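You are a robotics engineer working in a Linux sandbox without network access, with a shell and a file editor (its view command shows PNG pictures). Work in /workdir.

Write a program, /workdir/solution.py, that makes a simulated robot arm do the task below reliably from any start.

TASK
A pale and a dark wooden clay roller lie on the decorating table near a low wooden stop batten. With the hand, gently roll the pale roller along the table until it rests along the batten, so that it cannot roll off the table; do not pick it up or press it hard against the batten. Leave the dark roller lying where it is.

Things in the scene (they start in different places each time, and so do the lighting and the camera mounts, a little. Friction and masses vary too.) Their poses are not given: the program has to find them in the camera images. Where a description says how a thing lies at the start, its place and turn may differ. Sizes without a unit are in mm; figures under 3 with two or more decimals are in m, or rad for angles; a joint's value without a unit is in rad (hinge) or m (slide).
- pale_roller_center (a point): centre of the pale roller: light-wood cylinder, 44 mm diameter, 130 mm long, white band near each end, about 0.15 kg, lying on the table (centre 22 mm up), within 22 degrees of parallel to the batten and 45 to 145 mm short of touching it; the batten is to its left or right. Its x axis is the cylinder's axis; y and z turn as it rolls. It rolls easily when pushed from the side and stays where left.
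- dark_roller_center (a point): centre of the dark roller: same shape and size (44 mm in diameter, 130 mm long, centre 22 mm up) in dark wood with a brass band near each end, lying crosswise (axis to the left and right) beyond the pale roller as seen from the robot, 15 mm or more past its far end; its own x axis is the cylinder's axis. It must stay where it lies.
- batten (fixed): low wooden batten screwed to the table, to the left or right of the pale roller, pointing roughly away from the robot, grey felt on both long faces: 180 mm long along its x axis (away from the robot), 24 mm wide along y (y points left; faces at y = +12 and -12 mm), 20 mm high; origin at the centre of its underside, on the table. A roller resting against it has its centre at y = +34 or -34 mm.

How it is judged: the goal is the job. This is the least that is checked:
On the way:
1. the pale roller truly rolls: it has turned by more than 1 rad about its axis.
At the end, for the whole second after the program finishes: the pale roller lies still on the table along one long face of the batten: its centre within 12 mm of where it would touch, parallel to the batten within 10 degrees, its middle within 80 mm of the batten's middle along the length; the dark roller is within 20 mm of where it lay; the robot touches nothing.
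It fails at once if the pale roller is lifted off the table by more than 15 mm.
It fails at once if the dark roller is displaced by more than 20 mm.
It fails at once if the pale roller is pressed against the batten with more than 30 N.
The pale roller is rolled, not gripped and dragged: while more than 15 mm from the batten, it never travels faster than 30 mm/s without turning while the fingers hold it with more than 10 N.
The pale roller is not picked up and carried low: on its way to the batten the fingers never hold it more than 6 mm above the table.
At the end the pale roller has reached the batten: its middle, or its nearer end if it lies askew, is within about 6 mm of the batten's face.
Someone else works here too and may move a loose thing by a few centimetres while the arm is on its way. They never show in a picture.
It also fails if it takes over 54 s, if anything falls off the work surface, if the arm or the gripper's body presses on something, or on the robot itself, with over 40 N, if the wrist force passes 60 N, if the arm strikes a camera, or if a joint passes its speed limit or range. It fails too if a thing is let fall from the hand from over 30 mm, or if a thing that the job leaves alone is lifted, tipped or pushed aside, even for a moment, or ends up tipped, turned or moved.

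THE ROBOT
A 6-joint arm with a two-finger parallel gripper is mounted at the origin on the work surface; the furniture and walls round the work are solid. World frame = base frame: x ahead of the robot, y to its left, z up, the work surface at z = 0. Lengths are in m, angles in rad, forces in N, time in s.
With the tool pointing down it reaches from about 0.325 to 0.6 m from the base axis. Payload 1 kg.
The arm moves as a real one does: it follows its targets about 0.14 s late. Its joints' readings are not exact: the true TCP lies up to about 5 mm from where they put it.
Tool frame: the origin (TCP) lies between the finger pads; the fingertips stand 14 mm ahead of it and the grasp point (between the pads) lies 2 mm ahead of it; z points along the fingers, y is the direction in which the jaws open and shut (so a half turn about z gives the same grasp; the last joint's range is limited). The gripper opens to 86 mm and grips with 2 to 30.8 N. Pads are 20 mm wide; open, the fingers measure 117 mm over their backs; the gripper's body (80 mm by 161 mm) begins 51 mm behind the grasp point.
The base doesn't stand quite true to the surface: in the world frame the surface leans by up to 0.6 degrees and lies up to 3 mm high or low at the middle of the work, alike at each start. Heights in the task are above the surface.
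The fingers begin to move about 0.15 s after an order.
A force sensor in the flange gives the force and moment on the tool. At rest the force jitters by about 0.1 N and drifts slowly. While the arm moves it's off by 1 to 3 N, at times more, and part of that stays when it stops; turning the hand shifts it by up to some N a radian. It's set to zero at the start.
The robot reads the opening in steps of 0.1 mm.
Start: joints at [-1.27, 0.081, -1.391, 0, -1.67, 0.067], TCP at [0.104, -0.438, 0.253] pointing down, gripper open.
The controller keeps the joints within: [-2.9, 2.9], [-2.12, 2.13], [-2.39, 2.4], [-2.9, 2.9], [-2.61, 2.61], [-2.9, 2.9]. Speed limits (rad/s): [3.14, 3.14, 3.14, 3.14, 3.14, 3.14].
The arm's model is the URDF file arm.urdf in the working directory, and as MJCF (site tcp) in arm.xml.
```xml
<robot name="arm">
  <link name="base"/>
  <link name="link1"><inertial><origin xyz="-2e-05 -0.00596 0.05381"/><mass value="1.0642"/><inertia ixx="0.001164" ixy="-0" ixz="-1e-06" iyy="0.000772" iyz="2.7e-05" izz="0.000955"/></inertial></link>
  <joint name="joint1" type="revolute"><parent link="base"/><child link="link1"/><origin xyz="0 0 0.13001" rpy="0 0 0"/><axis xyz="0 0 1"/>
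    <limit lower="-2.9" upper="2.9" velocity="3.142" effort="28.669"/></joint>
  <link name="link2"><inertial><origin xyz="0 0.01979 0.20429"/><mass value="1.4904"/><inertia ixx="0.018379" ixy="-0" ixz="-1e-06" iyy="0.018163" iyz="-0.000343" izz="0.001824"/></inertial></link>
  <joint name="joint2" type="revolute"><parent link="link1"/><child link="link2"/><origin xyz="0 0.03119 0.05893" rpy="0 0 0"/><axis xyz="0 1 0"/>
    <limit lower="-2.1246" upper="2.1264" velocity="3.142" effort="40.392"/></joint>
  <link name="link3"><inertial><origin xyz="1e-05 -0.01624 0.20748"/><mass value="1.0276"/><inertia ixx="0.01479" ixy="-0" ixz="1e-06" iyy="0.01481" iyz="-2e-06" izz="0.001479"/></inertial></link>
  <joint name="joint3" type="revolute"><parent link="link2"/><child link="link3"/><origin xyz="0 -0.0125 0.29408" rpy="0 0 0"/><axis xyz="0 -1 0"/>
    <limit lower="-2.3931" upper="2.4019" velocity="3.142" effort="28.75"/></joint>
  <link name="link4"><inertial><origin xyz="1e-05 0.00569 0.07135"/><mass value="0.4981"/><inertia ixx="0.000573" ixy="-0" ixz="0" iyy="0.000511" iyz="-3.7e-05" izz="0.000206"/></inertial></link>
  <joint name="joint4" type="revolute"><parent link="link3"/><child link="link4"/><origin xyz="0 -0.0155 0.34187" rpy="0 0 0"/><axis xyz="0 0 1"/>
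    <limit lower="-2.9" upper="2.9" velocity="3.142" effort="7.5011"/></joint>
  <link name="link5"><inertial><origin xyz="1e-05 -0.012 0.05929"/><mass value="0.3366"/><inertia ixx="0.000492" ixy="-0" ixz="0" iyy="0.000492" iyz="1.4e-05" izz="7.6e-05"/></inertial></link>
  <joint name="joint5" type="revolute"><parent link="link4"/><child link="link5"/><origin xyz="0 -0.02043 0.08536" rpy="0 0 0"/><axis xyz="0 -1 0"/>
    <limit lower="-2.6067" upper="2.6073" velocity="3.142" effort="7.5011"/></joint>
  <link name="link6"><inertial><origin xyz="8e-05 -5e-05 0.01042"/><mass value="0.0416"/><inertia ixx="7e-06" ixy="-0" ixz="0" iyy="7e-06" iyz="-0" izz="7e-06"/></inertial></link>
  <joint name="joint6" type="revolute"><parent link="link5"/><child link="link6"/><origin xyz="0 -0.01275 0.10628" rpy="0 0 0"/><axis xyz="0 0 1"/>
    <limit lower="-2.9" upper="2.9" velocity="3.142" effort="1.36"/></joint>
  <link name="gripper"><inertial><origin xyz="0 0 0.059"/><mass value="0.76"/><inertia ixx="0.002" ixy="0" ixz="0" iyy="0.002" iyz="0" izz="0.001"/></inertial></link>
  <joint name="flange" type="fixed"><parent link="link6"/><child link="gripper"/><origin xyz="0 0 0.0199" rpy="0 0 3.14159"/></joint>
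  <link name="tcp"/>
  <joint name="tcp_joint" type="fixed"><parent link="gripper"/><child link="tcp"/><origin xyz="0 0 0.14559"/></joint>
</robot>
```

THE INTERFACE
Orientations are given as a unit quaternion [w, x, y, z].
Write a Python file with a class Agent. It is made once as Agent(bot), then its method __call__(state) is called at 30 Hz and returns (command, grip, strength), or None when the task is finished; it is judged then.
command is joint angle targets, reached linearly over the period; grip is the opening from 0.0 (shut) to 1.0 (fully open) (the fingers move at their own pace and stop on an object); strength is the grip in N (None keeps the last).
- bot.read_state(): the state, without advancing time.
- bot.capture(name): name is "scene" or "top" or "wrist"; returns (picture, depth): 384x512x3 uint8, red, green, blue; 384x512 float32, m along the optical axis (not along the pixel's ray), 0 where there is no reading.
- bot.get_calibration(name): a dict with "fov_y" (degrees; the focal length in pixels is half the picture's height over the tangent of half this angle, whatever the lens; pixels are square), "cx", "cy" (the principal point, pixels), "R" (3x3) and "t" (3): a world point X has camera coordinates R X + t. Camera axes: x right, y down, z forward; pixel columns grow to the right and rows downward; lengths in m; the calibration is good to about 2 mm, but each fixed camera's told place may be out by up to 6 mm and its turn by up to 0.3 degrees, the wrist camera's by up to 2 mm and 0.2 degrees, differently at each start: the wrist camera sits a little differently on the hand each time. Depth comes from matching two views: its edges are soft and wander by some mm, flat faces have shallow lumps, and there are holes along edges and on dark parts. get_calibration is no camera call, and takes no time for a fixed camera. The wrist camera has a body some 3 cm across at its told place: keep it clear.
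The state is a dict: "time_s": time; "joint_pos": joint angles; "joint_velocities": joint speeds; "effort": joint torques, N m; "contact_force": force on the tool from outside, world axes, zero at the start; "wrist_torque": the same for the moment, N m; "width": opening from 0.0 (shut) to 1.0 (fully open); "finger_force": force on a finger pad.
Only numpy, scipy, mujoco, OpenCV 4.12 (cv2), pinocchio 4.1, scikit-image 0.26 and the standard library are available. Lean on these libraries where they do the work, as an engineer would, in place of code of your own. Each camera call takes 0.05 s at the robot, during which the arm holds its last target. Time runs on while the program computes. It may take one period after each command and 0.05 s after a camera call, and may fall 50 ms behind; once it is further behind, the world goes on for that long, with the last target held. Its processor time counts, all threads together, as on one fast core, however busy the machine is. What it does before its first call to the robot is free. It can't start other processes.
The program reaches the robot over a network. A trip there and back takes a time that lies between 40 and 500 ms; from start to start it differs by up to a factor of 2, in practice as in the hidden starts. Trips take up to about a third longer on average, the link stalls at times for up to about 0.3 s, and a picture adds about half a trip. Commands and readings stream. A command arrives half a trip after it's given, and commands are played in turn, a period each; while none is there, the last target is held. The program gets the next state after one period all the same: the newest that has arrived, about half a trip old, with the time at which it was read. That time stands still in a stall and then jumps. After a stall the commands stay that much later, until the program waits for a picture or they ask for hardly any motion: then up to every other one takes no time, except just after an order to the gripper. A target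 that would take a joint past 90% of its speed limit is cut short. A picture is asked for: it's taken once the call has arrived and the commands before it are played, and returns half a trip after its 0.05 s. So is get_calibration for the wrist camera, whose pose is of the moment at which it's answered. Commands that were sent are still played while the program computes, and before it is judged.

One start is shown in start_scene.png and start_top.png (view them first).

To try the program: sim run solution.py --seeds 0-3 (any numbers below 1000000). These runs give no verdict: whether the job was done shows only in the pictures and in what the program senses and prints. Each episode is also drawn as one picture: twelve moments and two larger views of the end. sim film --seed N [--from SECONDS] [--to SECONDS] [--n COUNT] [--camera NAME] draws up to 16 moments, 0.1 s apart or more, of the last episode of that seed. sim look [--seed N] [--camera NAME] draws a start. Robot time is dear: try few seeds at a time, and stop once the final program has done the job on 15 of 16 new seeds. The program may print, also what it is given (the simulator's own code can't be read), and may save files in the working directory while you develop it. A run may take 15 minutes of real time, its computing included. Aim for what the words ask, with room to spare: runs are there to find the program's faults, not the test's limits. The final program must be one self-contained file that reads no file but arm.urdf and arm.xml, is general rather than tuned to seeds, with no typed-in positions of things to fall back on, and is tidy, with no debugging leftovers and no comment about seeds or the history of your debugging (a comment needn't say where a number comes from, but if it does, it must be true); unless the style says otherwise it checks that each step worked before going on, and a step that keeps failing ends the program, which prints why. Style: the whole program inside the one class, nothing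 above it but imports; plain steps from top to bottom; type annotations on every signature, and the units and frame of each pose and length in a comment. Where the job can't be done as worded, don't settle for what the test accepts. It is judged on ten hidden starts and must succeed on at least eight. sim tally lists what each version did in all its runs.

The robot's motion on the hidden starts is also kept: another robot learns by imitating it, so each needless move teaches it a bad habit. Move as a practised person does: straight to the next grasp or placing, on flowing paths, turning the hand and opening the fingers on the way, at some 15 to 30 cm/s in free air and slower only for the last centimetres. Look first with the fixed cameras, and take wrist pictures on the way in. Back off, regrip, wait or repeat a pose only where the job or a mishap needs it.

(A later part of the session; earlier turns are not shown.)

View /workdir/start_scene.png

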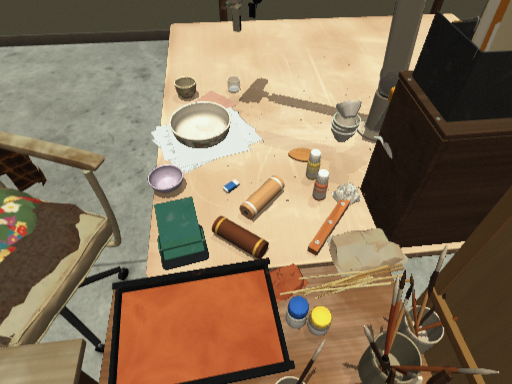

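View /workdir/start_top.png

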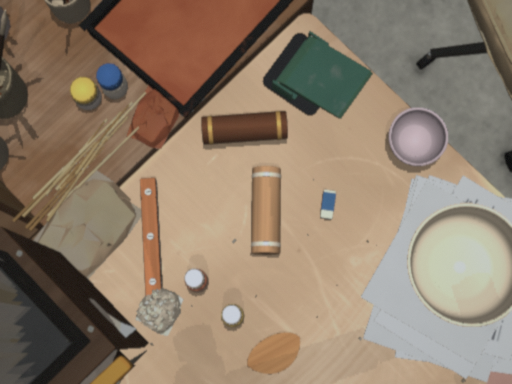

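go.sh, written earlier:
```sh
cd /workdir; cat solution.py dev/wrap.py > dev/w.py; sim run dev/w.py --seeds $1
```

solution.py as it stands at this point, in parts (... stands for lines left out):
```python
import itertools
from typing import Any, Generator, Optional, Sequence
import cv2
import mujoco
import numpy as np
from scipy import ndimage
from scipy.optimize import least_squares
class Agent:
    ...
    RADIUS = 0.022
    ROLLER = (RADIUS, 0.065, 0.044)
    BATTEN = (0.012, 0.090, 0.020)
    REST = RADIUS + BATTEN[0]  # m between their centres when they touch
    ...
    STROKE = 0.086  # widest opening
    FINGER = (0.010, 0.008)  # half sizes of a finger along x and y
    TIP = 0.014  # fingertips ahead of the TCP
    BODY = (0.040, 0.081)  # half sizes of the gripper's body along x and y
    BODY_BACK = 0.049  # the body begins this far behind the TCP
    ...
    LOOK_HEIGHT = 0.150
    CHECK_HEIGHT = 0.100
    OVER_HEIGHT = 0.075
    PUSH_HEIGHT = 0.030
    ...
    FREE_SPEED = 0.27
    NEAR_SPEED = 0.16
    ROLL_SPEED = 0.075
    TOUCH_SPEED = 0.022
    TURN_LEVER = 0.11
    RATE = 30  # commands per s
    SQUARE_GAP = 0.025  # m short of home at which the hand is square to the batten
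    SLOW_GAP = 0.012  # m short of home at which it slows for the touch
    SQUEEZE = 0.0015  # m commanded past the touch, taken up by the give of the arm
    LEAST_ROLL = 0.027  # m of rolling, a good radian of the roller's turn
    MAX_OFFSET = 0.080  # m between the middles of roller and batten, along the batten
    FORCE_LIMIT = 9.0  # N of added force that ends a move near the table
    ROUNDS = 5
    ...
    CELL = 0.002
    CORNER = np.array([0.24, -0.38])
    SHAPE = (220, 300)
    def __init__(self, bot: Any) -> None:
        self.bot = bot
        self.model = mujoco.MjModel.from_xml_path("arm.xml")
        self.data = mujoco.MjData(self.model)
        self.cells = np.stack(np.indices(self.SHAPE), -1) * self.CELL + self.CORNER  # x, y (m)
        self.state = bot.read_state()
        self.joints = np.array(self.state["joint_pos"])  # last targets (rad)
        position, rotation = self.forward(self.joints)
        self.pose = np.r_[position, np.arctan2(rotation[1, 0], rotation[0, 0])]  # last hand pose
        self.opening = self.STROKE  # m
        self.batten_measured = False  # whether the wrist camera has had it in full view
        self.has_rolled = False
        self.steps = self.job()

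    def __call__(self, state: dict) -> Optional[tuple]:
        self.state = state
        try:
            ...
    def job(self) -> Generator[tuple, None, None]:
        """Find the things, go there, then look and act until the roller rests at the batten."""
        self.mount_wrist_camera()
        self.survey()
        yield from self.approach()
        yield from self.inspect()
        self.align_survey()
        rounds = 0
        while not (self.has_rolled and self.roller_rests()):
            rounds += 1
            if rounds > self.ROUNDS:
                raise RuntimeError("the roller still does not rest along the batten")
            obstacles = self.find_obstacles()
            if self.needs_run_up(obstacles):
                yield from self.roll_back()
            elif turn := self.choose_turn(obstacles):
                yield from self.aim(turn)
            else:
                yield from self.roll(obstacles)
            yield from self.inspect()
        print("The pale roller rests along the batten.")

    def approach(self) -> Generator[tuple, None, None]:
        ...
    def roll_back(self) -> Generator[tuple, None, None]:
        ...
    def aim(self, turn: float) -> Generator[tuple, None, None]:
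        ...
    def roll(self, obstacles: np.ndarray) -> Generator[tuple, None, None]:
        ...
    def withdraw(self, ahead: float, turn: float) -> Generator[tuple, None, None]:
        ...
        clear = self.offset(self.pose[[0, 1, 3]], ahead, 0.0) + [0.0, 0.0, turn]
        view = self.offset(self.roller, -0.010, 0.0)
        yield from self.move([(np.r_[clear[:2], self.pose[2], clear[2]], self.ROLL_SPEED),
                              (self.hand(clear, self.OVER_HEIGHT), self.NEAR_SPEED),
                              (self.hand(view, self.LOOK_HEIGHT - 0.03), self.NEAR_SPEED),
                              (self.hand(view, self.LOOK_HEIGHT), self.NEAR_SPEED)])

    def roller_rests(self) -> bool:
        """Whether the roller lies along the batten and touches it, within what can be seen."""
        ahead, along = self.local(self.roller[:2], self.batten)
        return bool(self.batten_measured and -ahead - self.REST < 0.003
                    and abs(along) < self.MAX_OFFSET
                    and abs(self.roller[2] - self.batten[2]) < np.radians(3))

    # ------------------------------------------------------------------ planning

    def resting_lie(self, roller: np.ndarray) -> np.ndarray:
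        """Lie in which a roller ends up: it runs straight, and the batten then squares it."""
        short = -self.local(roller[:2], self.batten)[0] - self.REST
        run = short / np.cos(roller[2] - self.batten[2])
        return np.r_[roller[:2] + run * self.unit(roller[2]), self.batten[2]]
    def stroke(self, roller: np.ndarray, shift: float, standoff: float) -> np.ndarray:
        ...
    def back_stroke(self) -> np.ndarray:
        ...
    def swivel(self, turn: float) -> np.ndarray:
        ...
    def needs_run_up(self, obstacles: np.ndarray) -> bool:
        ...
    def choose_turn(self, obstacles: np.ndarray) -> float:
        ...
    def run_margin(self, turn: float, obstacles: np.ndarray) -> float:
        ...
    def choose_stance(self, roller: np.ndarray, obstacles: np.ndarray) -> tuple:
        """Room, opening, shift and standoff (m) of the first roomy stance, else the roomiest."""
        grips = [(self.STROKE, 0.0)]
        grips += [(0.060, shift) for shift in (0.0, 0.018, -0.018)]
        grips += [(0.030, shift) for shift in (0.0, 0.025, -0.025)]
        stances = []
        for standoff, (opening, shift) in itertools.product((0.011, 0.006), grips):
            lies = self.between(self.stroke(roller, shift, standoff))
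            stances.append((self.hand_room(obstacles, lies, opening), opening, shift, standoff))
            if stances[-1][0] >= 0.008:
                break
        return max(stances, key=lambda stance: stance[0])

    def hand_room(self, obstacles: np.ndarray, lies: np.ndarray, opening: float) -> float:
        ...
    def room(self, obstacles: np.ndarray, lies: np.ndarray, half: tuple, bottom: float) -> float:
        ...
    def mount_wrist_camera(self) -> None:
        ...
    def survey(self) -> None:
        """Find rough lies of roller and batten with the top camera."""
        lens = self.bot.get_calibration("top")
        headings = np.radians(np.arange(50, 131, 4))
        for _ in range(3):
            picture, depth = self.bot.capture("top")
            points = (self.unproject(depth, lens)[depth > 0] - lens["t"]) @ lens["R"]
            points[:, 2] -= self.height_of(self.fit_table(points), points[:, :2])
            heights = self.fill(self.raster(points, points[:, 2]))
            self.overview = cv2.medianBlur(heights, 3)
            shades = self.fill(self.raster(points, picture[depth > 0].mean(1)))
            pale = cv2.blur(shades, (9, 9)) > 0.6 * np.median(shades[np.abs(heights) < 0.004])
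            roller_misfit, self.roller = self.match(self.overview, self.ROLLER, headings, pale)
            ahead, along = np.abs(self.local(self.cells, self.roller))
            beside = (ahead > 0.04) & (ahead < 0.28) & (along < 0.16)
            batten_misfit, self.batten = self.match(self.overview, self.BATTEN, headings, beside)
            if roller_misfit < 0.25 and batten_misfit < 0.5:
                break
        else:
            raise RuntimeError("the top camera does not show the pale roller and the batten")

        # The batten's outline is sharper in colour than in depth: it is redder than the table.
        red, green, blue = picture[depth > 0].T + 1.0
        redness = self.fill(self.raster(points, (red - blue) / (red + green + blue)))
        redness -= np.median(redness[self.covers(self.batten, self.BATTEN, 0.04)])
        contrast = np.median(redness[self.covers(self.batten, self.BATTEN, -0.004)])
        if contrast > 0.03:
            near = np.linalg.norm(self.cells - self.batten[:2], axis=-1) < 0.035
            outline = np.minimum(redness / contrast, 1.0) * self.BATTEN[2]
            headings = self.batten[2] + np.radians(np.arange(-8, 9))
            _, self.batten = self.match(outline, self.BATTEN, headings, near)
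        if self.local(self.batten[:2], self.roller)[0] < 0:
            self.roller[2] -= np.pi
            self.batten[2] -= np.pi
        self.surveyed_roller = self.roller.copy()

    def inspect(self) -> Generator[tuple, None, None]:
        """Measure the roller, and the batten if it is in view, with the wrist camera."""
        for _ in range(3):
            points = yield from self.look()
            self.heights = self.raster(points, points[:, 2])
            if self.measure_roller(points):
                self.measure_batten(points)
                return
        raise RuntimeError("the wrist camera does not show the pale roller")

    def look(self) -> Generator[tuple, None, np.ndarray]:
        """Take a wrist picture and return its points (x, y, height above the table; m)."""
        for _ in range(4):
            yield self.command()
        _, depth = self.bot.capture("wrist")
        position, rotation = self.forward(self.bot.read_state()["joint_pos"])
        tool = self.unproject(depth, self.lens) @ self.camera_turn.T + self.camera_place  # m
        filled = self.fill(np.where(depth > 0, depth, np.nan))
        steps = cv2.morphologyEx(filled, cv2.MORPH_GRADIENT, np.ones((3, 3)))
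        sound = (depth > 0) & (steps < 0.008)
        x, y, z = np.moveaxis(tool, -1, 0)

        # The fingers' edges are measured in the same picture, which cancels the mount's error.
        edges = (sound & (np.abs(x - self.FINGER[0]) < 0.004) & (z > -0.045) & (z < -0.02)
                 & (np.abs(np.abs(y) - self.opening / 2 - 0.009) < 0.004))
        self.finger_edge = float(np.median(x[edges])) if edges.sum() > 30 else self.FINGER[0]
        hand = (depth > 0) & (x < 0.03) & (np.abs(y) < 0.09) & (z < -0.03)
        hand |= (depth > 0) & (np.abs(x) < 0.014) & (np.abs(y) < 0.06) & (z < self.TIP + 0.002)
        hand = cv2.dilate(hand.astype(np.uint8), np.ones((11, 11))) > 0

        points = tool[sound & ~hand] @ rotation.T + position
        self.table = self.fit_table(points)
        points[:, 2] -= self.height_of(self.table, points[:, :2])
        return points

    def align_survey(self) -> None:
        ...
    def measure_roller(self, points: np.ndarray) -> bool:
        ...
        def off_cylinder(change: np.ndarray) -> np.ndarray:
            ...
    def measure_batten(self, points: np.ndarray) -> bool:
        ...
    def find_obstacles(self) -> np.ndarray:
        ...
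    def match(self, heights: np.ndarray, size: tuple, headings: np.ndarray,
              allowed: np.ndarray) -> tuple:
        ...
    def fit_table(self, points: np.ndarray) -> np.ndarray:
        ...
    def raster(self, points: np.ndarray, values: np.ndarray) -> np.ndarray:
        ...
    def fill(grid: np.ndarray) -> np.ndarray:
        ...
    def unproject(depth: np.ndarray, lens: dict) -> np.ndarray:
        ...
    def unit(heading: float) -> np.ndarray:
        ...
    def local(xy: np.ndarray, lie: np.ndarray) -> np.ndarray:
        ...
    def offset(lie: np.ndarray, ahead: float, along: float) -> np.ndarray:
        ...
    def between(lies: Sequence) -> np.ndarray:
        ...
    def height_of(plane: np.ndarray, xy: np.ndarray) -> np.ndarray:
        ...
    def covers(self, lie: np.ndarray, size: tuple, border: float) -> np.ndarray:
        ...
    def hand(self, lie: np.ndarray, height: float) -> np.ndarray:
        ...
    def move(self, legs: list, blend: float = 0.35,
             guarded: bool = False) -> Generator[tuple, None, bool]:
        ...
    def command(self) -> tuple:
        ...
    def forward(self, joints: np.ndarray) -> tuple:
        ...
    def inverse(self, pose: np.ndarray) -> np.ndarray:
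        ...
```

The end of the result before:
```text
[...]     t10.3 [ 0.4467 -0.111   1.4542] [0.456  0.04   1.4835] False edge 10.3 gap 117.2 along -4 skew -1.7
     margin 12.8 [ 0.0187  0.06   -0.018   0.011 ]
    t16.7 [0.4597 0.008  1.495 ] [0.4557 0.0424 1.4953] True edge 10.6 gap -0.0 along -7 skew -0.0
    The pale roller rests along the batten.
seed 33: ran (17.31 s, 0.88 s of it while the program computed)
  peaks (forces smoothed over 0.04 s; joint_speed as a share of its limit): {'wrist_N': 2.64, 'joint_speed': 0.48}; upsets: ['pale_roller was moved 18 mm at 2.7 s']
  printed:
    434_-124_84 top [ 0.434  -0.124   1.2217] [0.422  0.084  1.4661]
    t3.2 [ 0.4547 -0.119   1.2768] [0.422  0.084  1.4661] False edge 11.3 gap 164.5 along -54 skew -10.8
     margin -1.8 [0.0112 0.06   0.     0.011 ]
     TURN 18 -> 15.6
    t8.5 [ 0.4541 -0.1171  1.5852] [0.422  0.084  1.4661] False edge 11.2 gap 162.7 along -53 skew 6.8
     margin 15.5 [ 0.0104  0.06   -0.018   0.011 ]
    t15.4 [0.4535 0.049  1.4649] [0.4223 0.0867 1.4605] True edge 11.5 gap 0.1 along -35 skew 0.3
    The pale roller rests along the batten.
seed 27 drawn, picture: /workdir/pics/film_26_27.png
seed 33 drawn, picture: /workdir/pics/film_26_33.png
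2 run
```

```bash
cd /workdir; sh dev/go.sh 100-107 | grep -v drawn
```

```text
seed 100: ran (9.87 s, 0.58 s of it while the program computed)
  peaks (forces smoothed over 0.04 s; joint_speed as a share of its limit): {'wrist_N': 2.83, 'joint_speed': 0.25}
  printed:
    449_-103_-188 top [ 0.45  -0.104 -1.501] [ 0.456  -0.188  -1.7802]
    t3.4 [ 0.4546 -0.094  -1.4989] [ 0.4627 -0.178  -1.7649] True edge 9.7 gap 46.8 along -24 skew 15.2
     margin 20.0 [0.0198 0.086  0.     0.011 ]
    t8.0 [ 0.4511 -0.1412 -1.763 ] [ 0.461  -0.1769 -1.7683] True edge 9.7 gap -1.0 along -17 skew 0.3
    The pale roller rests along the batten.
seed 101: ran (11.1 s, 0.53 s of it while the program computed)
  peaks (forces smoothed over 0.04 s; joint_speed as a share of its limit): {'wrist_N': 1.4, 'joint_speed': 0.31}
  printed:
    476_-45_68 top [ 0.476  -0.046   1.6406] [0.432  0.068  1.5882]
    t3.9 [ 0.4769 -0.0472  1.6157] [0.432  0.0678 1.612 ] True edge 9.5 gap 82.7 along -40 skew 0.2
     margin 19.5 [0.0197 0.086  0.     0.011 ]
    t8.8 [0.4727 0.0377 1.6173] [0.4319 0.0698 1.608 ] True edge 9.4 gap -0.4 along -40 skew 0.5
    The pale roller rests along the batten.
seed 102: ran (10.29 s, 0.62 s of it while the program computed)
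  peaks (forces smoothed over 0.04 s; joint_speed as a share of its limit): {'wrist_N': 5.4, 'joint_speed': 0.25}; upsets: ['pale_roller was moved 26 mm at 2.9 s']
  printed:
    502_-134_-210 top [ 0.502  -0.134  -1.5708] [ 0.468  -0.21   -1.6755]
    t3.5 [ 0.4774 -0.1276 -1.5326] [ 0.4697 -0.216  -1.6592] True edge 10.2 gap 54.7 along -0 skew 7.3
     margin 20.0 [ 0.02   0.03  -0.025  0.011]
    t8.3 [ 0.4761 -0.1822 -1.6593] [ 0.4684 -0.2154 -1.661 ] True edge 10.8 gap -0.3 along 5 skew 0.1
    The pale roller rests along the batten.
seed 103: ran (10.21 s, 0.59 s of it while the program computed)
  peaks (forces smoothed over 0.04 s; joint_speed as a share of its limit): {'wrist_N': 1.88, 'joint_speed': 0.31}; upsets: ['pale_roller was moved 18 mm at 2.8 s']
  printed:
    459_-45_41 top [ 0.46   -0.046   1.5708] [0.466  0.042  1.7104]
    t3.5 [ 0.4641 -0.0754  1.5416] [0.4655 0.0307 1.7235] True edge 9.9 gap 70.6 along 18 skew -10.4
     margin 20.0 [0.02  0.086 0.    0.011]
    t8.2 [ 0.463  -0.0041  1.7216] [0.4639 0.0299 1.7224] True edge 10.0 gap -0.5 along 6 skew -0.0
    The pale roller rests along the batten.
seed 104: ran (9.89 s, 0.62 s of it while the program computed)
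  peaks (forces smoothed over 0.04 s; joint_speed as a share of its limit): {'wrist_N': 1.82, 'joint_speed': 0.25}
  printed:
    412_-101_-192 top [ 0.412  -0.102  -1.4312] [ 0.448  -0.192  -1.7453]
    t3.3 [ 0.4226 -0.1014 -1.4298] [ 0.4579 -0.192  -1.7313] True edge 10.0 gap 49.8 along -49 skew 17.3
     margin 20.0 [0.02  0.086 0.    0.011]
    t7.9 [ 0.4229 -0.1528 -1.7321] [ 0.4572 -0.192  -1.7375] True edge 9.9 gap -1.1 along -40 skew 0.3
    The pale roller rests along the batten.
seed 105: ran (11.11 s, 0.59 s of it while the program computed)
  peaks (forces smoothed over 0.04 s; joint_speed as a share of its limit): {'wrist_N': 2.57, 'joint_speed': 0.33}; upsets: ['pale_roller was moved 29 mm at 3.3 s']
  printed:
    428_-86_-192 top [ 0.428 -0.086 -1.85 ] [ 0.484  -0.192  -1.5882]
    t3.6 [ 0.4482 -0.0769 -1.8124] [ 0.4825 -0.1997 -1.5674] True edge 10.8 gap 88.9 along -34 skew -14.0
     margin 7.9 [0.0104 0.06   0.     0.011 ]
    t9.0 [ 0.4294 -0.167  -1.5665] [ 0.483  -0.2003 -1.5719] True edge 11.0 gap -0.8 along -54 skew 0.3
    The pale roller rests along the batten.
seed 106: ran (12.2 s, 0.59 s of it while the program computed)
  peaks (forces smoothed over 0.04 s; joint_speed as a share of its limit): {'wrist_N': 1.5, 'joint_speed': 0.34}
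  printed:
    420_-128_76 top [ 0.42   -0.128   1.3614] [0.416  0.076  1.5533]
    t3.3 [ 0.424  -0.1212  1.4411] [0.416  0.076  1.5533] False edge 10.7 gap 163.0 along -11 skew -6.4
     margin 15.7 [ 0.0126  0.06   -0.018   0.011 ]
    t10.3 [0.4445 0.0476 1.5569] [0.42   0.082  1.5489] True edge 10.8 gap -0.1 along -25 skew 0.5
    The pale roller rests along the batten.
seed 107: ran (19.19 s, 1.14 s of it while the program computed)
  peaks (forces smoothed over 0.04 s; joint_speed as a share of its limit): {'wrist_N': 5.15, 'joint_speed': 0.47}
  printed:
    484_-45_-192 top [ 0.484  -0.046  -1.4312] [ 0.412  -0.192  -1.4835]
    t3.5 [ 0.4861 -0.044  -1.4469] [ 0.4154 -0.1862 -1.4753] True edge 10.3 gap 100.8 along 84 skew 1.6
     margin -3.4 [ 0.0082  0.06   -0.018   0.006 ]
     TURN -12 -> 7.3
    t8.8 [ 0.485  -0.0444 -1.6448] [ 0.4154 -0.1862 -1.4753] True edge 10.1 gap 100.4 along 83 skew -9.7
     margin 7.2 [0.0094 0.03   0.025  0.011 ]
    t13.9 [ 0.4761 -0.1435 -1.6037] [ 0.4145 -0.1872 -1.4705] True edge 10.4 gap 3.3 along 66 skew -7.6
     margin 7.4 [0.0087 0.086  0.     0.011 ]
    t17.4 [ 0.4758 -0.1477 -1.4713] [ 0.4147 -0.1873 -1.467 ] True edge 10.2 gap -1.0 along 65 skew -0.2
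    The pale roller rests along the batten.
8 run
```

```bash
cd /workdir; python - <<'E'
t=open('solution.py').read()
def rep(a,b):
    global t
    assert t.count(a)==1,a
    t=t.replace(a,b)
rep('''        stances = []
''','''
        # To square the roller, one finger has to push well inside the batten's end.
        off_middle = self.local(self.resting_lie(roller)[:2], self.batten)[1]
        grips[1:] = [(opening, shift) for opening, shift in grips[1:]
                     if abs(off_middle + shift) - opening / 2 < self.BATTEN[1] - 0.03]
        stances = []
''')
rep('''        for _ in range(4):
            yield self.command()
        _, depth = self.bot.capture("wrist")
        position, rotation = self.forward(self.bot.read_state()["joint_pos"])
''','''        for _ in range(3):
            yield from itertools.repeat(self.command(), 4)  # the arm follows its targets late
            _, depth = self.bot.capture("wrist")
            joints = self.bot.read_state()["joint_pos"]
            if np.abs(joints - self.joints).max() < 0.015:
                break
        else:
            raise RuntimeError("the arm does not come to rest where it was sent")
        position, rotation = self.forward(joints)
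''')
rep('''        print("The pale roller rests along the batten.")
''','''        gap, along, skew = self.placement()
        print(f"The pale roller rests along the batten: gap {gap * 1000:.1f} mm, "
              f"{abs(along) * 1000:.0f} mm off its middle, {np.degrees(abs(skew)):.1f} deg askew.")
''')
i=t.index("    def roller_rests");j=t.index("    # ------------------------------------------------------------------ planning")
t=t[:i]+'''    def placement(self) -> tuple:
        """The roller's gap to the batten (m), its offset along it (m) and its skew (rad)."""
        ahead, along = self.local(self.roller[:2], self.batten)
        return -ahead - self.REST, along, self.roller[2] - self.batten[2]

    def roller_rests(self) -> bool:
        """Whether the roller lies along the batten and touches it, within what can be seen."""
        gap, along, skew = self.placement()
        return bool(self.batten_measured and gap < 0.0025 and abs(along) < self.MAX_OFFSET
                    and abs(skew) < np.radians(3))

'''+t[j:]
rep('''        self.has_rolled = False
''','''        self.has_rolled = False
        self.finger_edge = self.FINGER[0]  # m along the tool's x, as the wrist camera sees it
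        self.table = np.zeros(3)  # (a, b, c) in z = a x + b y + c (m)
        self.roller = self.batten = self.surveyed_roller = np.zeros(3)  # lies, set by survey()
        self.overview = self.heights = np.zeros(self.SHAPE)  # top and wrist height maps (m)
''')
rep('''        self.finger_edge = float(np.median(x[edges])) if edges.sum() > 30 else self.FINGER[0]
''','''        if edges.sum() > 30:
            self.finger_edge = float(np.median(x[edges]))
''')
rep('''        """Find the things, go there, then look and act until the roller rests at the batten."""
        self.mount_wrist_camera()
        self.survey()
        yield from self.approach()
        yield from self.inspect()
        self.align_survey()
        rounds = 0
''','''        """Find the things, go there, then act and look until the roller rests at the batten."""
        # 1. Find roller and batten from above, and go to the roller.
        self.mount_wrist_camera()
        self.survey()
        yield from self.approach()

        # 2. Measure them from close by; the roller may have been moved meanwhile.
        yield from self.inspect()
        self.align_survey()

        # 3. Roll it home, first giving it a run-up or a new aim if it needs one.
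        #    Each action is checked by a fresh look.
        rounds = 0
''')
open('solution.py','w').write(t)
E
cat solution.py; awk 'length>100' solution.py
```

```text
import itertools
from typing import Any, Generator, Optional, Sequence

import cv2
import mujoco
import numpy as np
from scipy import ndimage
from scipy.optimize import least_squares


class Agent:
    """Rolls the pale roller to the batten with the edges of the two open fingers.

    Lengths are in m and angles in rad, in the base frame unless said otherwise.
    A "lie" is (x, y, heading) of a thing on the table; the heading is square to its length
    and points the way the roller has to go. A hand pose is (x, y, z, heading) of the TCP,
    with the fingers down and the tool's x axis (the wrist camera's side) along the heading.
    """

    # Sizes of the things: half width, half length, height (m).
    RADIUS = 0.022
    ROLLER = (RADIUS, 0.065, 0.044)
    BATTEN = (0.012, 0.090, 0.020)
    REST = RADIUS + BATTEN[0]  # m between their centres when they touch

    # The hand (m, tool frame).
    STROKE = 0.086  # widest opening
    FINGER = (0.010, 0.008)  # half sizes of a finger along x and y
    TIP = 0.014  # fingertips ahead of the TCP
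    BODY = (0.040, 0.081)  # half sizes of the gripper's body along x and y
    BODY_BACK = 0.049  # the body begins this far behind the TCP

    # Heights of the TCP above the table (m).
    LOOK_HEIGHT = 0.150
    CHECK_HEIGHT = 0.100
    OVER_HEIGHT = 0.075
    PUSH_HEIGHT = 0.030

    # Speeds (m/s); a turn of the hand is timed as the travel of a point TURN_LEVER (m) out.
    FREE_SPEED = 0.27
    NEAR_SPEED = 0.16
    ROLL_SPEED = 0.075
    TOUCH_SPEED = 0.022
    TURN_LEVER = 0.11
    RATE = 30  # commands per s

    SQUARE_GAP = 0.025  # m short of home at which the hand is square to the batten
    SLOW_GAP = 0.012  # m short of home at which it slows for the touch
    SQUEEZE = 0.0015  # m commanded past the touch, taken up by the give of the arm
    LEAST_ROLL = 0.027  # m of rolling, a good radian of the roller's turn
    MAX_OFFSET = 0.080  # m between the middles of roller and batten, along the batten
    FORCE_LIMIT = 9.0  # N of added force that ends a move near the table
    ROUNDS = 5

    # Height maps cover the arm's working area: cell (m), corner (m), shape (cells in x, y).
    CELL = 0.002
    CORNER = np.array([0.24, -0.38])
    SHAPE = (220, 300)

    def __init__(self, bot: Any) -> None:
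        self.bot = bot
        self.model = mujoco.MjModel.from_xml_path("arm.xml")
        self.data = mujoco.MjData(self.model)
        self.cells = np.stack(np.indices(self.SHAPE), -1) * self.CELL + self.CORNER  # x, y (m)
        self.state = bot.read_state()
        self.joints = np.array(self.state["joint_pos"])  # last targets (rad)
        position, rotation = self.forward(self.joints)
        self.pose = np.r_[position, np.arctan2(rotation[1, 0], rotation[0, 0])]  # last hand pose
        self.opening = self.STROKE  # m
        self.batten_measured = False  # whether the wrist camera has had it in full view
        self.has_rolled = False
        self.finger_edge = self.FINGER[0]  # m along the tool's x, as the wrist camera sees it
        self.table = np.zeros(3)  # (a, b, c) in z = a x + b y + c (m)
        self.roller = self.batten = self.surveyed_roller = np.zeros(3)  # lies, set by survey()
        self.overview = self.heights = np.zeros(self.SHAPE)  # top and wrist height maps (m)
        self.steps = self.job()

    def __call__(self, state: dict) -> Optional[tuple]:
        self.state = state
        try:
            return next(self.steps, None)
        except RuntimeError as reason:
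            print(f"Stopped: {reason}")
            return None

    # ------------------------------------------------------------------ the job

    def job(self) -> Generator[tuple, None, None]:
        """Find the things, go there, then act and look until the roller rests at the batten."""
        # 1. Find roller and batten from above, and go to the roller.
        self.mount_wrist_camera()
        self.survey()
        yield from self.approach()

        # 2. Measure them from close by; the roller may have been moved meanwhile.
        yield from self.inspect()
        self.align_survey()

        # 3. Roll it home, first giving it a run-up or a new aim if it needs one.
        #    Each action is checked by a fresh look.
        rounds = 0
        while not (self.has_rolled and self.roller_rests()):
            rounds += 1
            if rounds > self.ROUNDS:
                raise RuntimeError("the roller still does not rest along the batten")
            obstacles = self.find_obstacles()
            if self.needs_run_up(obstacles):
                yield from self.roll_back()
            elif turn := self.choose_turn(obstacles):
                yield from self.aim(turn)
            else:
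                yield from self.roll(obstacles)
            yield from self.inspect()
        gap, along, skew = self.placement()
        print(f"The pale roller rests along the batten: gap {gap * 1000:.1f} mm, "
              f"{abs(along) * 1000:.0f} mm off its middle, {np.degrees(abs(skew)):.1f} deg askew.")

    def approach(self) -> Generator[tuple, None, None]:
        """Go to a viewpoint just short of the roller, turning the hand on the way."""
        way = self.roller[:2] - self.pose[:2]
        heading = self.unit(self.roller[2])
        spot = self.roller[:2] - 0.025 * np.sign(way @ heading) * heading
        view = np.r_[spot, self.LOOK_HEIGHT, self.roller[2]]
        yield from self.move([(view, self.FREE_SPEED)], blend=0.6)

    def roll_back(self) -> Generator[tuple, None, None]:
        """Give a roller that lies almost at the batten a run-up, reaching over the batten."""
        self.opening = self.STROKE
        start, end = self.back_stroke()
        over_batten = self.BATTEN[2] + self.TIP + 0.0015
        past_batten = self.offset(self.batten, -self.BATTEN[0] - self.FINGER[0] - 0.002, 0.0)
        past_batten = self.offset(start, min(self.local(past_batten[:2], start)[0], 0.0), 0.0)
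        self.has_rolled = yield from self.move(
            [(self.hand(start, self.OVER_HEIGHT), self.NEAR_SPEED),
             (self.hand(start, over_batten), self.ROLL_SPEED),
             (self.hand(past_batten, over_batten), self.ROLL_SPEED / 2),
             (self.hand(end, self.PUSH_HEIGHT), self.ROLL_SPEED / 2)], guarded=True)
        self.roller = self.offset(self.roller, -self.LEAST_ROLL, 0.0)
        yield from self.withdraw(0.006, 0.0)

    def aim(self, turn: float) -> Generator[tuple, None, None]:
        """Swivel the roller on the spot by `turn` (rad), one open finger on each side of it."""
        self.opening = self.STROKE
        start, end, release = self.swivel(turn)
        turned = yield from self.move(
            [(self.hand(start, self.OVER_HEIGHT), self.NEAR_SPEED),
             (self.hand(start, self.PUSH_HEIGHT), self.ROLL_SPEED),
             (self.hand(end, self.PUSH_HEIGHT), self.ROLL_SPEED)], guarded=True)
        self.roller[2] += turn
        yield from self.withdraw(0.0, release[2] - end[2] if turned else 0.0)

    def roll(self, obstacles: np.ndarray) -> Generator[tuple, None, None]:
        """Come down behind the roller, roll it home in one stroke and lift the hand away."""
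        _, self.opening, shift, standoff = self.choose_stance(self.roller, obstacles)
        behind, straight, square, slow, home = self.stroke(self.roller, shift, standoff)
        legs = [(self.hand(behind, self.OVER_HEIGHT), self.NEAR_SPEED),
                (self.hand(behind, self.PUSH_HEIGHT + 0.015), self.NEAR_SPEED)]
        legs += [(self.hand(lie, self.PUSH_HEIGHT), self.ROLL_SPEED)
                 for lie in (behind, straight, square)]

        # A batten that was too far off to be seen from above is measured before the touch.
        go_on = True
        if not self.batten_measured:
            go_on = yield from self.move(legs, guarded=True)
            if go_on:
                go_on = self.measure_batten((yield from self.look()))
            slow, home = self.stroke(self.roller, shift, standoff)[-2:]
            legs = []
        if go_on:
            legs += [(self.hand(slow, self.PUSH_HEIGHT), self.ROLL_SPEED),
                     (self.hand(home, self.PUSH_HEIGHT), self.TOUCH_SPEED)]
            yield from self.move(legs, guarded=True)
        self.has_rolled = True

        # The roller is now expected in front of the fingers, wherever the stroke ended.
        self.roller = self.offset(self.pose[[0, 1, 3]], self.RADIUS + self.FINGER[0], -shift)

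        # Fingers that rise while they still press would flick the roller back.
        clear = self.offset(self.pose[[0, 1, 3]], -0.022, 0.0)
        yield from self.move([(np.r_[clear[:2], self.pose[2:]], self.ROLL_SPEED),
                              (self.hand(clear, self.CHECK_HEIGHT), self.NEAR_SPEED)])

    def withdraw(self, ahead: float, turn: float) -> Generator[tuple, None, None]:
        """Ease off the roller by `ahead` (m) and `turn` (rad), then rise to view it."""
        clear = self.offset(self.pose[[0, 1, 3]], ahead, 0.0) + [0.0, 0.0, turn]
        view = self.offset(self.roller, -0.010, 0.0)
        yield from self.move([(np.r_[clear[:2], self.pose[2], clear[2]], self.ROLL_SPEED),
                              (self.hand(clear, self.OVER_HEIGHT), self.NEAR_SPEED),
                              (self.hand(view, self.LOOK_HEIGHT - 0.03), self.NEAR_SPEED),
                              (self.hand(view, self.LOOK_HEIGHT), self.NEAR_SPEED)])

    def placement(self) -> tuple:
        """The roller's gap to the batten (m), its offset along it (m) and its skew (rad)."""
        ahead, along = self.local(self.roller[:2], self.batten)
        return -ahead - self.REST, along, self.roller[2] - self.batten[2]

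    def roller_rests(self) -> bool:
        """Whether the roller lies along the batten and touches it, within what can be seen."""
        gap, along, skew = self.placement()
        return bool(self.batten_measured and gap < 0.0025 and abs(along) < self.MAX_OFFSET
                    and abs(skew) < np.radians(3))

    # ------------------------------------------------------------------ planning

    def resting_lie(self, roller: np.ndarray) -> np.ndarray:
        """Lie in which a roller ends up: it runs straight, and the batten then squares it."""
        short = -self.local(roller[:2], self.batten)[0] - self.REST
        run = short / np.cos(roller[2] - self.batten[2])
        return np.r_[roller[:2] + run * self.unit(roller[2]), self.batten[2]]

    def stroke(self, roller: np.ndarray, shift: float, standoff: float) -> np.ndarray:
        """Lies of the TCP: behind the roller, end of the straight run, square, slowing, home.

        `shift` moves the hand along the roller and `standoff` is its first gap to it (m).
        """
        goal = self.resting_lie(roller)
        reach = self.RADIUS + self.finger_edge
        run = np.linalg.norm(goal[:2] - roller[:2])
        squaring = self.SQUARE_GAP + 0.005 + 0.1 * abs(np.sin(roller[2] - goal[2]))
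        return np.array([
            self.offset(roller, -reach - standoff, shift),
            self.offset(roller, -reach + max(run - squaring, -standoff), shift),
            self.offset(goal, -reach - min(self.SQUARE_GAP, run + standoff), shift),
            self.offset(goal, -reach - min(self.SLOW_GAP, run + standoff), shift),
            self.offset(goal, -reach + self.SQUEEZE, shift)])

    def back_stroke(self) -> np.ndarray:
        """Lies of the TCP at the start and the end of rolling the roller back."""
        reach = self.RADIUS + self.FINGER[0]
        return np.array([self.offset(self.roller, reach + 0.006, 0.0),
                         self.offset(self.roller, reach - self.LEAST_ROLL - 0.004, 0.0)])

    def swivel(self, turn: float) -> np.ndarray:
        """Lies of the TCP with the open hand astride the roller: landing, turned, letting go."""
        diagonal = np.hypot(self.STROKE, 2 * self.FINGER[0])
        touching = (np.arcsin(2 * self.RADIUS / diagonal)
                    + np.arctan2(2 * self.FINGER[0], self.STROKE))
        slants = np.sign(turn) * (touching + np.radians([14, -1, 14]))
        headings = self.roller[2] + np.array([0.0, turn, turn]) - slants

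        # Half a turn of the hand gives the same hold, and keeps the last joint in its range.
        wrist = headings - np.arctan2(self.roller[1], self.roller[0])
        if np.abs(wrist).max() > self.model.jnt_range[5, 1] - 0.08:
            headings -= np.sign(wrist[0]) * np.pi
        return np.array([np.r_[self.roller[:2], heading] for heading in headings])

    def needs_run_up(self, obstacles: np.ndarray) -> bool:
        """Whether the roller is too near the batten to be truly rolled, and has room behind it."""
        run = np.linalg.norm(self.resting_lie(self.roller)[:2] - self.roller[:2])
        if self.has_rolled or run >= self.LEAST_ROLL:
            return False
        back = self.between([self.roller, self.offset(self.roller, -self.LEAST_ROLL - 0.03, 0.0)])
        return min(self.room(obstacles, back, self.ROLLER[:2], 0.0),
                   self.hand_room(obstacles, self.back_stroke(), self.STROKE)) > 0.004

    def choose_turn(self, obstacles: np.ndarray) -> float:
        """The turn (rad) that gives the roller a free run to the batten; 0 if it has one."""
        if self.run_margin(0.0, obstacles) >= 0.005:
            return 0.0
        skew = self.roller[2] - self.batten[2]
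        turns = np.radians(np.r_[-24:-3:2, 4:25:2])
        turns = np.r_[0.0, turns[np.abs(skew + turns) < np.radians(28)]]
        margins = np.array([self.run_margin(turn, obstacles) for turn in turns])
        if margins.max() < 0.0005:
            raise RuntimeError("the roller has no way to the batten past the things around it")
        effort = 0.005 * np.abs(turns) + 0.001 * (turns != 0)
        scores = np.where(margins < 0.0005, -np.inf, np.minimum(margins, 0.014) - effort)
        return float(turns[scores.argmax()])

    def run_margin(self, turn: float, obstacles: np.ndarray) -> float:
        """Margin (m) of turning the roller by `turn` (rad) and rolling it home.

        It is the least room that the roller has. The hand, which is placed more exactly than the
        roller runs, needs half as much; the place along the batten needs more.
        """
        aimed = self.roller + [0.0, 0.0, turn]
        goal = self.resting_lie(aimed)
        lies = self.between([self.roller, aimed, np.r_[goal[:2], aimed[2]], goal])
        off_middle = abs(self.local(goal[:2], self.batten)[1])
        margin = min(self.room(obstacles, lies, self.ROLLER[:2], 0.0),
                     (self.MAX_OFFSET - off_middle) / (2 if self.batten_measured else 3))
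        if turn and margin > 0:
            swivel = self.between(self.swivel(turn))
            margin = min(margin, 2 * self.hand_room(obstacles, swivel, self.STROKE))
        if margin > 0:
            margin = min(margin, 2 * self.choose_stance(aimed, obstacles)[0])
        return margin

    def choose_stance(self, roller: np.ndarray, obstacles: np.ndarray) -> tuple:
< truncated lines 290-357 >
...        raise RuntimeError("the top camera does not show the pale roller and the batten")

        # The batten's outline is sharper in colour than in depth: it is redder than the table.
        red, green, blue = picture[depth > 0].T + 1.0
        redness = self.fill(self.raster(points, (red - blue) / (red + green + blue)))
        redness -= np.median(redness[self.covers(self.batten, self.BATTEN, 0.04)])
        contrast = np.median(redness[self.covers(self.batten, self.BATTEN, -0.004)])
        if contrast > 0.03:
            near = np.linalg.norm(self.cells - self.batten[:2], axis=-1) < 0.035
            outline = np.minimum(redness / contrast, 1.0) * self.BATTEN[2]
            headings = self.batten[2] + np.radians(np.arange(-8, 9))
            _, self.batten = self.match(outline, self.BATTEN, headings, near)
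        if self.local(self.batten[:2], self.roller)[0] < 0:
            self.roller[2] -= np.pi
            self.batten[2] -= np.pi
        self.surveyed_roller = self.roller.copy()

    def inspect(self) -> Generator[tuple, None, None]:
        """Measure the roller, and the batten if it is in view, with the wrist camera."""
        for _ in range(3):
            points = yield from self.look()
            self.heights = self.raster(points, points[:, 2])
            if self.measure_roller(points):
                self.measure_batten(points)
                return
        raise RuntimeError("the wrist camera does not show the pale roller")

    def look(self) -> Generator[tuple, None, np.ndarray]:
        """Take a wrist picture and return its points (x, y, height above the table; m)."""
        for _ in range(3):
            yield from itertools.repeat(self.command(), 4)  # the arm follows its targets late
            _, depth = self.bot.capture("wrist")
            joints = self.bot.read_state()["joint_pos"]
            if np.abs(joints - self.joints).max() < 0.015:
                break
        else:
            raise RuntimeError("the arm does not come to rest where it was sent")
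        position, rotation = self.forward(joints)
        tool = self.unproject(depth, self.lens) @ self.camera_turn.T + self.camera_place  # m
        filled = self.fill(np.where(depth > 0, depth, np.nan))
        steps = cv2.morphologyEx(filled, cv2.MORPH_GRADIENT, np.ones((3, 3)))
        sound = (depth > 0) & (steps < 0.008)
        x, y, z = np.moveaxis(tool, -1, 0)

        # The fingers' edges are measured in the same picture, which cancels the mount's error.
        edges = (sound & (np.abs(x - self.FINGER[0]) < 0.004) & (z > -0.045) & (z < -0.02)
                 & (np.abs(np.abs(y) - self.opening / 2 - 0.009) < 0.004))
        if edges.sum() > 30:
            self.finger_edge = float(np.median(x[edges]))
        hand = (depth > 0) & (x < 0.03) & (np.abs(y) < 0.09) & (z < -0.03)
        hand |= (depth > 0) & (np.abs(x) < 0.014) & (np.abs(y) < 0.06) & (z < self.TIP + 0.002)
        hand = cv2.dilate(hand.astype(np.uint8), np.ones((11, 11))) > 0

        points = tool[sound & ~hand] @ rotation.T + position
        self.table = self.fit_table(points)
        points[:, 2] -= self.height_of(self.table, points[:, :2])
        return points

    def align_survey(self) -> None:
        """Correct the top camera's findings by its error on the roller, unless that was moved."""
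        error = self.roller[:2] - self.surveyed_roller[:2]  # m
        if np.linalg.norm(error) < 0.012:
            self.overview = ndimage.shift(self.overview, error / self.CELL, order=0)
            self.surveyed_roller[:2] += error
            if not self.batten_measured:
                self.batten[:2] += error

    def measure_roller(self, points: np.ndarray) -> bool:
        """Look for the roller near its expected lie and fit a cylinder to it."""
        near = np.linalg.norm(self.cells - self.roller[:2], axis=-1) < 0.07
        headings = self.roller[2] + np.radians(np.arange(-30, 31, 5))
        misfit, lie = self.match(self.fill(self.heights), self.ROLLER, headings, near)
        ahead, along = self.local(points[:, :2], lie)
        skin = points[(np.abs(ahead) < 0.024) & (np.abs(along) < 0.055) & (points[:, 2] > 0.028)]
        if misfit > 0.3 or len(skin) < 300:
            return False
        skin = skin[::len(skin) // 300]

        def off_cylinder(change: np.ndarray) -> np.ndarray:
            across = self.local(skin[:, :2], lie + [0.0, 0.0, change[1]])[0] - change[0]
            return np.hypot(across, skin[:, 2] - change[2]) - self.RADIUS

        fit = least_squares(off_cylinder, [0.0, 0.0, self.RADIUS], loss="soft_l1", f_scale=0.001)
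        lie = self.offset(lie + [0.0, 0.0, fit.x[1]], fit.x[0], 0.0)
        ahead, along = self.local(points[:, :2], lie)
        ridge = (np.abs(ahead) < 0.008) & (np.abs(along) < 0.075)
        ridge &= np.abs(points[:, 2] - 0.042) < 0.006
        if np.median(np.abs(fit.fun)) > 0.0015 or ridge.sum() < 100:
            return False
        self.roller = self.offset(lie, 0.0, np.percentile(along[ridge], [0.5, 99.5]).mean())
        return True

    def measure_batten(self, points: np.ndarray) -> bool:
        """Fit the batten's centre line to those stretches of its top that are seen in full."""
        ahead, along = self.local(points[:, :2], self.batten)
        top = (np.abs(ahead) < 0.032) & (np.abs(points[:, 2] - self.BATTEN[2]) < 0.004)
        middles = []
        for station in np.arange(-0.075, 0.076, 0.01):
            across = ahead[top & (np.abs(along - station) < 0.005)]
            if len(across) > 30:
                near, far = np.percentile(across, [1, 99])
                if abs(far - near - 2 * self.BATTEN[0]) < 0.004:
                    middles.append((station, (near + far) / 2))
        if len(middles) < 9:
            return False
        station, middle = np.array(middles).T
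        slope, across = least_squares(lambda line: np.polyval(line, station) - middle, [0.0, 0.0],
                                      loss="soft_l1", f_scale=0.0005).x
        self.batten = self.offset(self.batten, across, 0.0) - [0.0, 0.0, np.arctan(slope)]
        ahead, along = self.local(points[top, :2], self.batten)
        ends = np.percentile(along[(np.abs(ahead) < 0.008) & (np.abs(along) < 0.11)], [0.2, 99.8])
        if abs(np.ptp(ends) - 2 * self.BATTEN[1]) < 0.006:
            self.batten = self.offset(self.batten, 0.0, ends.mean())
        self.batten_measured = True
        return True

    def find_obstacles(self) -> np.ndarray:
        """Points (x, y, height; m) of all else on the table; the top camera fills in the unseen."""
        seen = ndimage.binary_closing(np.isfinite(self.heights), np.ones((3, 3)))
        tall = (self.overview > 0.022) & ~self.covers(self.surveyed_roller, self.ROLLER, 0.012)
        heights = np.where(seen, np.nan_to_num(self.heights), self.overview * tall)
        solid = (heights > 0.007) & ~self.covers(self.roller, self.ROLLER, 0.006)
        solid &= ~self.covers(self.batten, self.BATTEN, 0.010)
        labels, _ = ndimage.label(solid, np.ones((3, 3)))
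        solid &= np.bincount(labels.ravel())[labels] >= 8
        return np.c_[self.cells[solid], heights[solid]]

    def match(self, heights: np.ndarray, size: tuple, headings: np.ndarray,
              allowed: np.ndarray) -> tuple:
        """Misfit (0 is perfect, 1 is bare table) and lie of the best match of a bar to the map."""
        reach = int((size[1] + 0.022) / self.CELL)
        window = tuple(slice(max(k.min() - reach, 0), k.max() + reach + 1)
                       for k in np.nonzero(allowed))
        heights = np.clip(heights[window], 0.0, 0.06)
        patch = np.stack(np.mgrid[-reach:reach + 1, -reach:reach + 1], -1) * self.CELL
        found = []
        for heading in headings:
            ahead, along = np.abs(self.local(patch, np.array([0.0, 0.0, heading])))
            around = ((ahead < size[0] + 0.016) & (along < size[1] + 0.012)).astype(np.float32)
            bar = (0.9 * size[2] * ((ahead < size[0]) & (along < size[1]))).astype(np.float32)
            bar = cv2.GaussianBlur(bar, (0, 0), 1.5) * around
            misfit = cv2.filter2D(heights ** 2, -1, around) - 2 * cv2.filter2D(heights, -1, bar)
            misfit = np.where(allowed[window], misfit / np.sum(bar ** 2) + 1, np.inf)
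            cell = np.unravel_index(misfit.argmin(), misfit.shape)
            found.append((float(misfit[cell]), np.r_[self.cells[window][cell], heading]))
        return min(found, key=lambda candidate: candidate[0])

    def fit_table(self, points: np.ndarray) -> np.ndarray:
        """The table's plane: (a, b, c) in z = a x + b y + c (m)."""
        sample = points[np.abs(points[:, 2]) < 0.06][::23]
        plane = np.array([0.0, 0.0, np.percentile(sample[:, 2], 30)])
        for tolerance in (0.008, 0.005, 0.004, 0.003):
            flat = sample[np.abs(self.height_of(plane, sample[:, :2]) - sample[:, 2]) < tolerance]
            terms = np.c_[flat[:, :2], np.ones(len(flat))]
            plane = np.linalg.lstsq(terms, flat[:, 2], rcond=None)[0]
        return plane

    def raster(self, points: np.ndarray, values: np.ndarray) -> np.ndarray:
        """Map of the greatest value in each cell; NaN where there is no point."""
        index = np.round((points[:, :2] - self.CORNER) / self.CELL).astype(int)
        inside = (index >= 0).all(1) & (index < self.SHAPE).all(1)
        grid = np.full(self.SHAPE, -np.inf, np.float32)
        np.maximum.at(grid, tuple(index[inside].T), values[inside].astype(np.float32))
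        return np.where(np.isinf(grid), np.float32(np.nan), grid)

    @staticmethod
    def fill(grid: np.ndarray) -> np.ndarray:
        """The grid with each NaN replaced by the nearest value."""
        nearest = ndimage.distance_transform_edt(np.isnan(grid), return_distances=False,
                                                 return_indices=True)
        return grid[tuple(nearest)]

    @staticmethod
    def unproject(depth: np.ndarray, lens: dict) -> np.ndarray:
        """A point (m, camera frame) for every pixel."""
        focal = depth.shape[0] / 2 / np.tan(np.radians(lens["fov_y"]) / 2)
        row, column = np.indices(depth.shape)
        return np.stack([(column - lens["cx"]) / focal * depth,
                         (row - lens["cy"]) / focal * depth, depth], -1)

    # ------------------------------------------------------------------ geometry

    @staticmethod
    def unit(heading: float) -> np.ndarray:
        """Unit vector (x, y) along a heading."""
        return np.array([np.cos(heading), np.sin(heading)])

    @staticmethod
    def local(xy: np.ndarray, lie: np.ndarray) -> np.ndarray:
        """Coordinates (ahead, along; m) of points in the frame of a lie."""
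        dx, dy = xy[..., 0] - lie[..., 0], xy[..., 1] - lie[..., 1]
        cos, sin = np.cos(lie[..., 2]), np.sin(lie[..., 2])
        return np.array([dx * cos + dy * sin, dy * cos - dx * sin])

    @staticmethod
    def offset(lie: np.ndarray, ahead: float, along: float) -> np.ndarray:
        """The lie moved by (ahead, along; m) in its own frame."""
        cos, sin = np.cos(lie[..., 2]), np.sin(lie[..., 2])
        return lie + np.stack([ahead * cos - along * sin, ahead * sin + along * cos, 0 * cos], -1)

    @staticmethod
    def between(lies: Sequence) -> np.ndarray:
        """Closely spaced lies along the straight legs through the given ones."""
        return np.vstack([np.linspace(a, b, 2 + int(np.linalg.norm((b - a) * [1, 1, 0.07]) / 0.012))
                          for a, b in zip(lies, lies[1:])])

    @staticmethod
    def height_of(plane: np.ndarray, xy: np.ndarray) -> np.ndarray:
        """Height z (m) of a plane at (x, y)."""
        return xy @ plane[:2] + plane[2]

    def covers(self, lie: np.ndarray, size: tuple, border: float) -> np.ndarray:
        """The map's cells under a bar or within `border` (m) of it."""
        ahead, along = np.abs(self.local(self.cells, lie))
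        return (ahead < size[0] + border) & (along < size[1] + border)

    def hand(self, lie: np.ndarray, height: float) -> np.ndarray:
        """Hand pose over a lie, with the TCP `height` (m) above the table."""
        return np.r_[lie[:2], self.height_of(self.table, lie[:2]) + height, lie[2]]

    # ------------------------------------------------------------------ moving

    def move(self, legs: list, blend: float = 0.35,
             guarded: bool = False) -> Generator[tuple, None, bool]:
        """Flow through legs of (hand pose, speed), rounding ends and corners over `blend` s.

        A guarded move ends early, and returns False, if the hand meets resistance.
        """
        path = [self.pose]
        for goal, speed in legs:
            change = goal - path[-1]
            seconds = max(np.linalg.norm(change[:3]), abs(change[3]) * self.TURN_LEVER) / speed
            path.extend(np.linspace(path[-1], goal, 1 + int(np.ceil(seconds * self.RATE)))[1:])
        window = np.hanning(2 * int(blend * self.RATE / 2) + 3)[1:-1]
        padded = np.pad(path, ((len(window) // 2,) * 2, (0, 0)), mode="edge")
        path = ndimage.convolve1d(padded, window / window.sum(), axis=0, mode="nearest")
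        unloaded = np.array(self.state["contact_force"])  # N
        for self.pose in path[1:]:
            self.joints = self.inverse(self.pose)
            yield self.command()
            if guarded and np.linalg.norm(self.state["contact_force"] - unloaded) > self.FORCE_LIMIT:
                return False
        return True

    def command(self) -> tuple:
        """Joint targets (rad), opening (0 to 1) and grip strength (N)."""
        return self.joints, self.opening / self.STROKE, 20.0

    def forward(self, joints: np.ndarray) -> tuple:
        """Position (m) and rotation of the TCP."""
        self.data.qpos[:] = joints
        mujoco.mj_kinematics(self.model, self.data)
        mujoco.mj_comPos(self.model, self.data)
        return self.data.site_xpos[0].copy(), self.data.site_xmat[0].reshape(3, 3).copy()

    def inverse(self, pose: np.ndarray) -> np.ndarray:
        """Joint angles (rad) near the last targets that give a hand pose."""
        cos, sin = self.unit(pose[3])
        wanted = np.array([[cos, sin, 0.0], [sin, -cos, 0.0], [0.0, 0.0, -1.0]])
        joints, jacobian = self.joints, np.zeros((6, 6))
        for _ in range(3):
            position, rotation = self.forward(joints)
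            mujoco.mj_jacSite(self.model, self.data, jacobian[:3], jacobian[3:], 0)
            error = np.r_[pose[:3] - position, np.cross(rotation.T, wanted.T).sum(0) / 2]
            joints = joints + np.linalg.solve(jacobian, error)
        lower, upper = self.model.jnt_range.T
        if np.abs(error).max() > 0.001 or np.any((joints < lower + 0.02) | (joints > upper - 0.02)):
            raise RuntimeError("the roller's way lies out of the arm's reach")
        return joints
            if guarded and np.linalg.norm(self.state["contact_force"] - unloaded) > self.FORCE_LIMIT:
```

```bash
cd /workdir; python - <<'E'
t=open('solution.py').read()
a=t[t.index("        for self.pose in path[1:]:"):t.index("                return False\n        return True\n\n    def command")]
t=t.replace(a,'''        for pose in path[1:]:
            self.pose, self.joints = pose, self.inverse(pose)
            yield self.command()
            load = np.linalg.norm(self.state["contact_force"] - unloaded)  # N
            if guarded and load > self.FORCE_LIMIT:
''')
open('solution.py','w').write(t)
E
sim run solution.py --seeds 200-207 | grep -v 'printed:'
```

```text
seed 200: ran (10.7 s, 0.56 s of it while the program computed)
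  peaks (forces smoothed over 0.04 s; joint_speed as a share of its limit): {'wrist_N': 2.16, 'joint_speed': 0.29}
    The pale roller rests along the batten: gap -0.6 mm, 53 mm off its middle, 0.2 deg askew.
seed 201: ran (9.82 s, 0.53 s of it while the program computed)
  peaks (forces smoothed over 0.04 s; joint_speed as a share of its limit): {'wrist_N': 3.29, 'joint_speed': 0.31}
    The pale roller rests along the batten: gap -1.0 mm, 42 mm off its middle, 0.1 deg askew.
seed 202: ran (10.47 s, 0.52 s of it while the program computed)
  peaks (forces smoothed over 0.04 s; joint_speed as a share of its limit): {'wrist_N': 4.9, 'joint_speed': 0.27}
    The pale roller rests along the batten: gap -0.5 mm, 45 mm off its middle, 0.0 deg askew.
seed 203: ran (11.6 s, 0.54 s of it while the program computed)
  peaks (forces smoothed over 0.04 s; joint_speed as a share of its limit): {'wrist_N': 1.52, 'joint_speed': 0.26}; upsets: ['pale_roller was moved 23 mm at 3.3 s']
    The pale roller rests along the batten: gap 0.1 mm, 5 mm off its middle, 0.9 deg askew.
seed 204: ran (9.97 s, 0.47 s of it while the program computed)
  peaks (forces smoothed over 0.04 s; joint_speed as a share of its limit): {'wrist_N': 4.37, 'joint_speed': 0.3}
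    The pale roller rests along the batten: gap -0.7 mm, 0 mm off its middle, 0.0 deg askew.
seed 205: ran (10.28 s, 0.48 s of it while the program computed)
  peaks (forces smoothed over 0.04 s; joint_speed as a share of its limit): {'wrist_N': 2.76, 'joint_speed': 0.26}; upsets: ['pale_roller was moved 21 mm at 3.2 s']
    The pale roller rests along the batten: gap -0.8 mm, 46 mm off its middle, 0.4 deg askew.
seed 206: ran (10.37 s, 0.53 s of it while the program computed)
  peaks (forces smoothed over 0.04 s; joint_speed as a share of its limit): {'wrist_N': 1.95, 'joint_speed': 0.25}; upsets: ['pale_roller was moved 22 mm at 2.9 s']
    The pale roller rests along the batten: gap -0.8 mm, 63 mm off its middle, 0.9 deg askew.
seed 207: ran (9.81 s, 0.54 s of it while the program computed)
  peaks (forces smoothed over 0.04 s; joint_speed as a share of its limit): {'wrist_N': 2.32, 'joint_speed': 0.25}; upsets: ['pale_roller was moved 16 mm at 2.7 s']
    The pale roller rests along the batten: gap -0.8 mm, 30 mm off its middle, 0.2 deg askew.
seed 200 drawn, picture: /workdir/pics/film_42_200.png
seed 201 drawn, picture: /workdir/pics/film_42_201.png
seed 202 drawn, picture: /workdir/pics/film_42_202.png
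seed 203 drawn, picture: /workdir/pics/film_42_203.png
seed 204 drawn, picture: /workdir/pics/film_42_204.png
seed 205 drawn, picture: /workdir/pics/film_42_205.png
seed 206 drawn, picture: /workdir/pics/film_42_206.png
seed 207 drawn, picture: /workdir/pics/film_42_207.png
8 run
```

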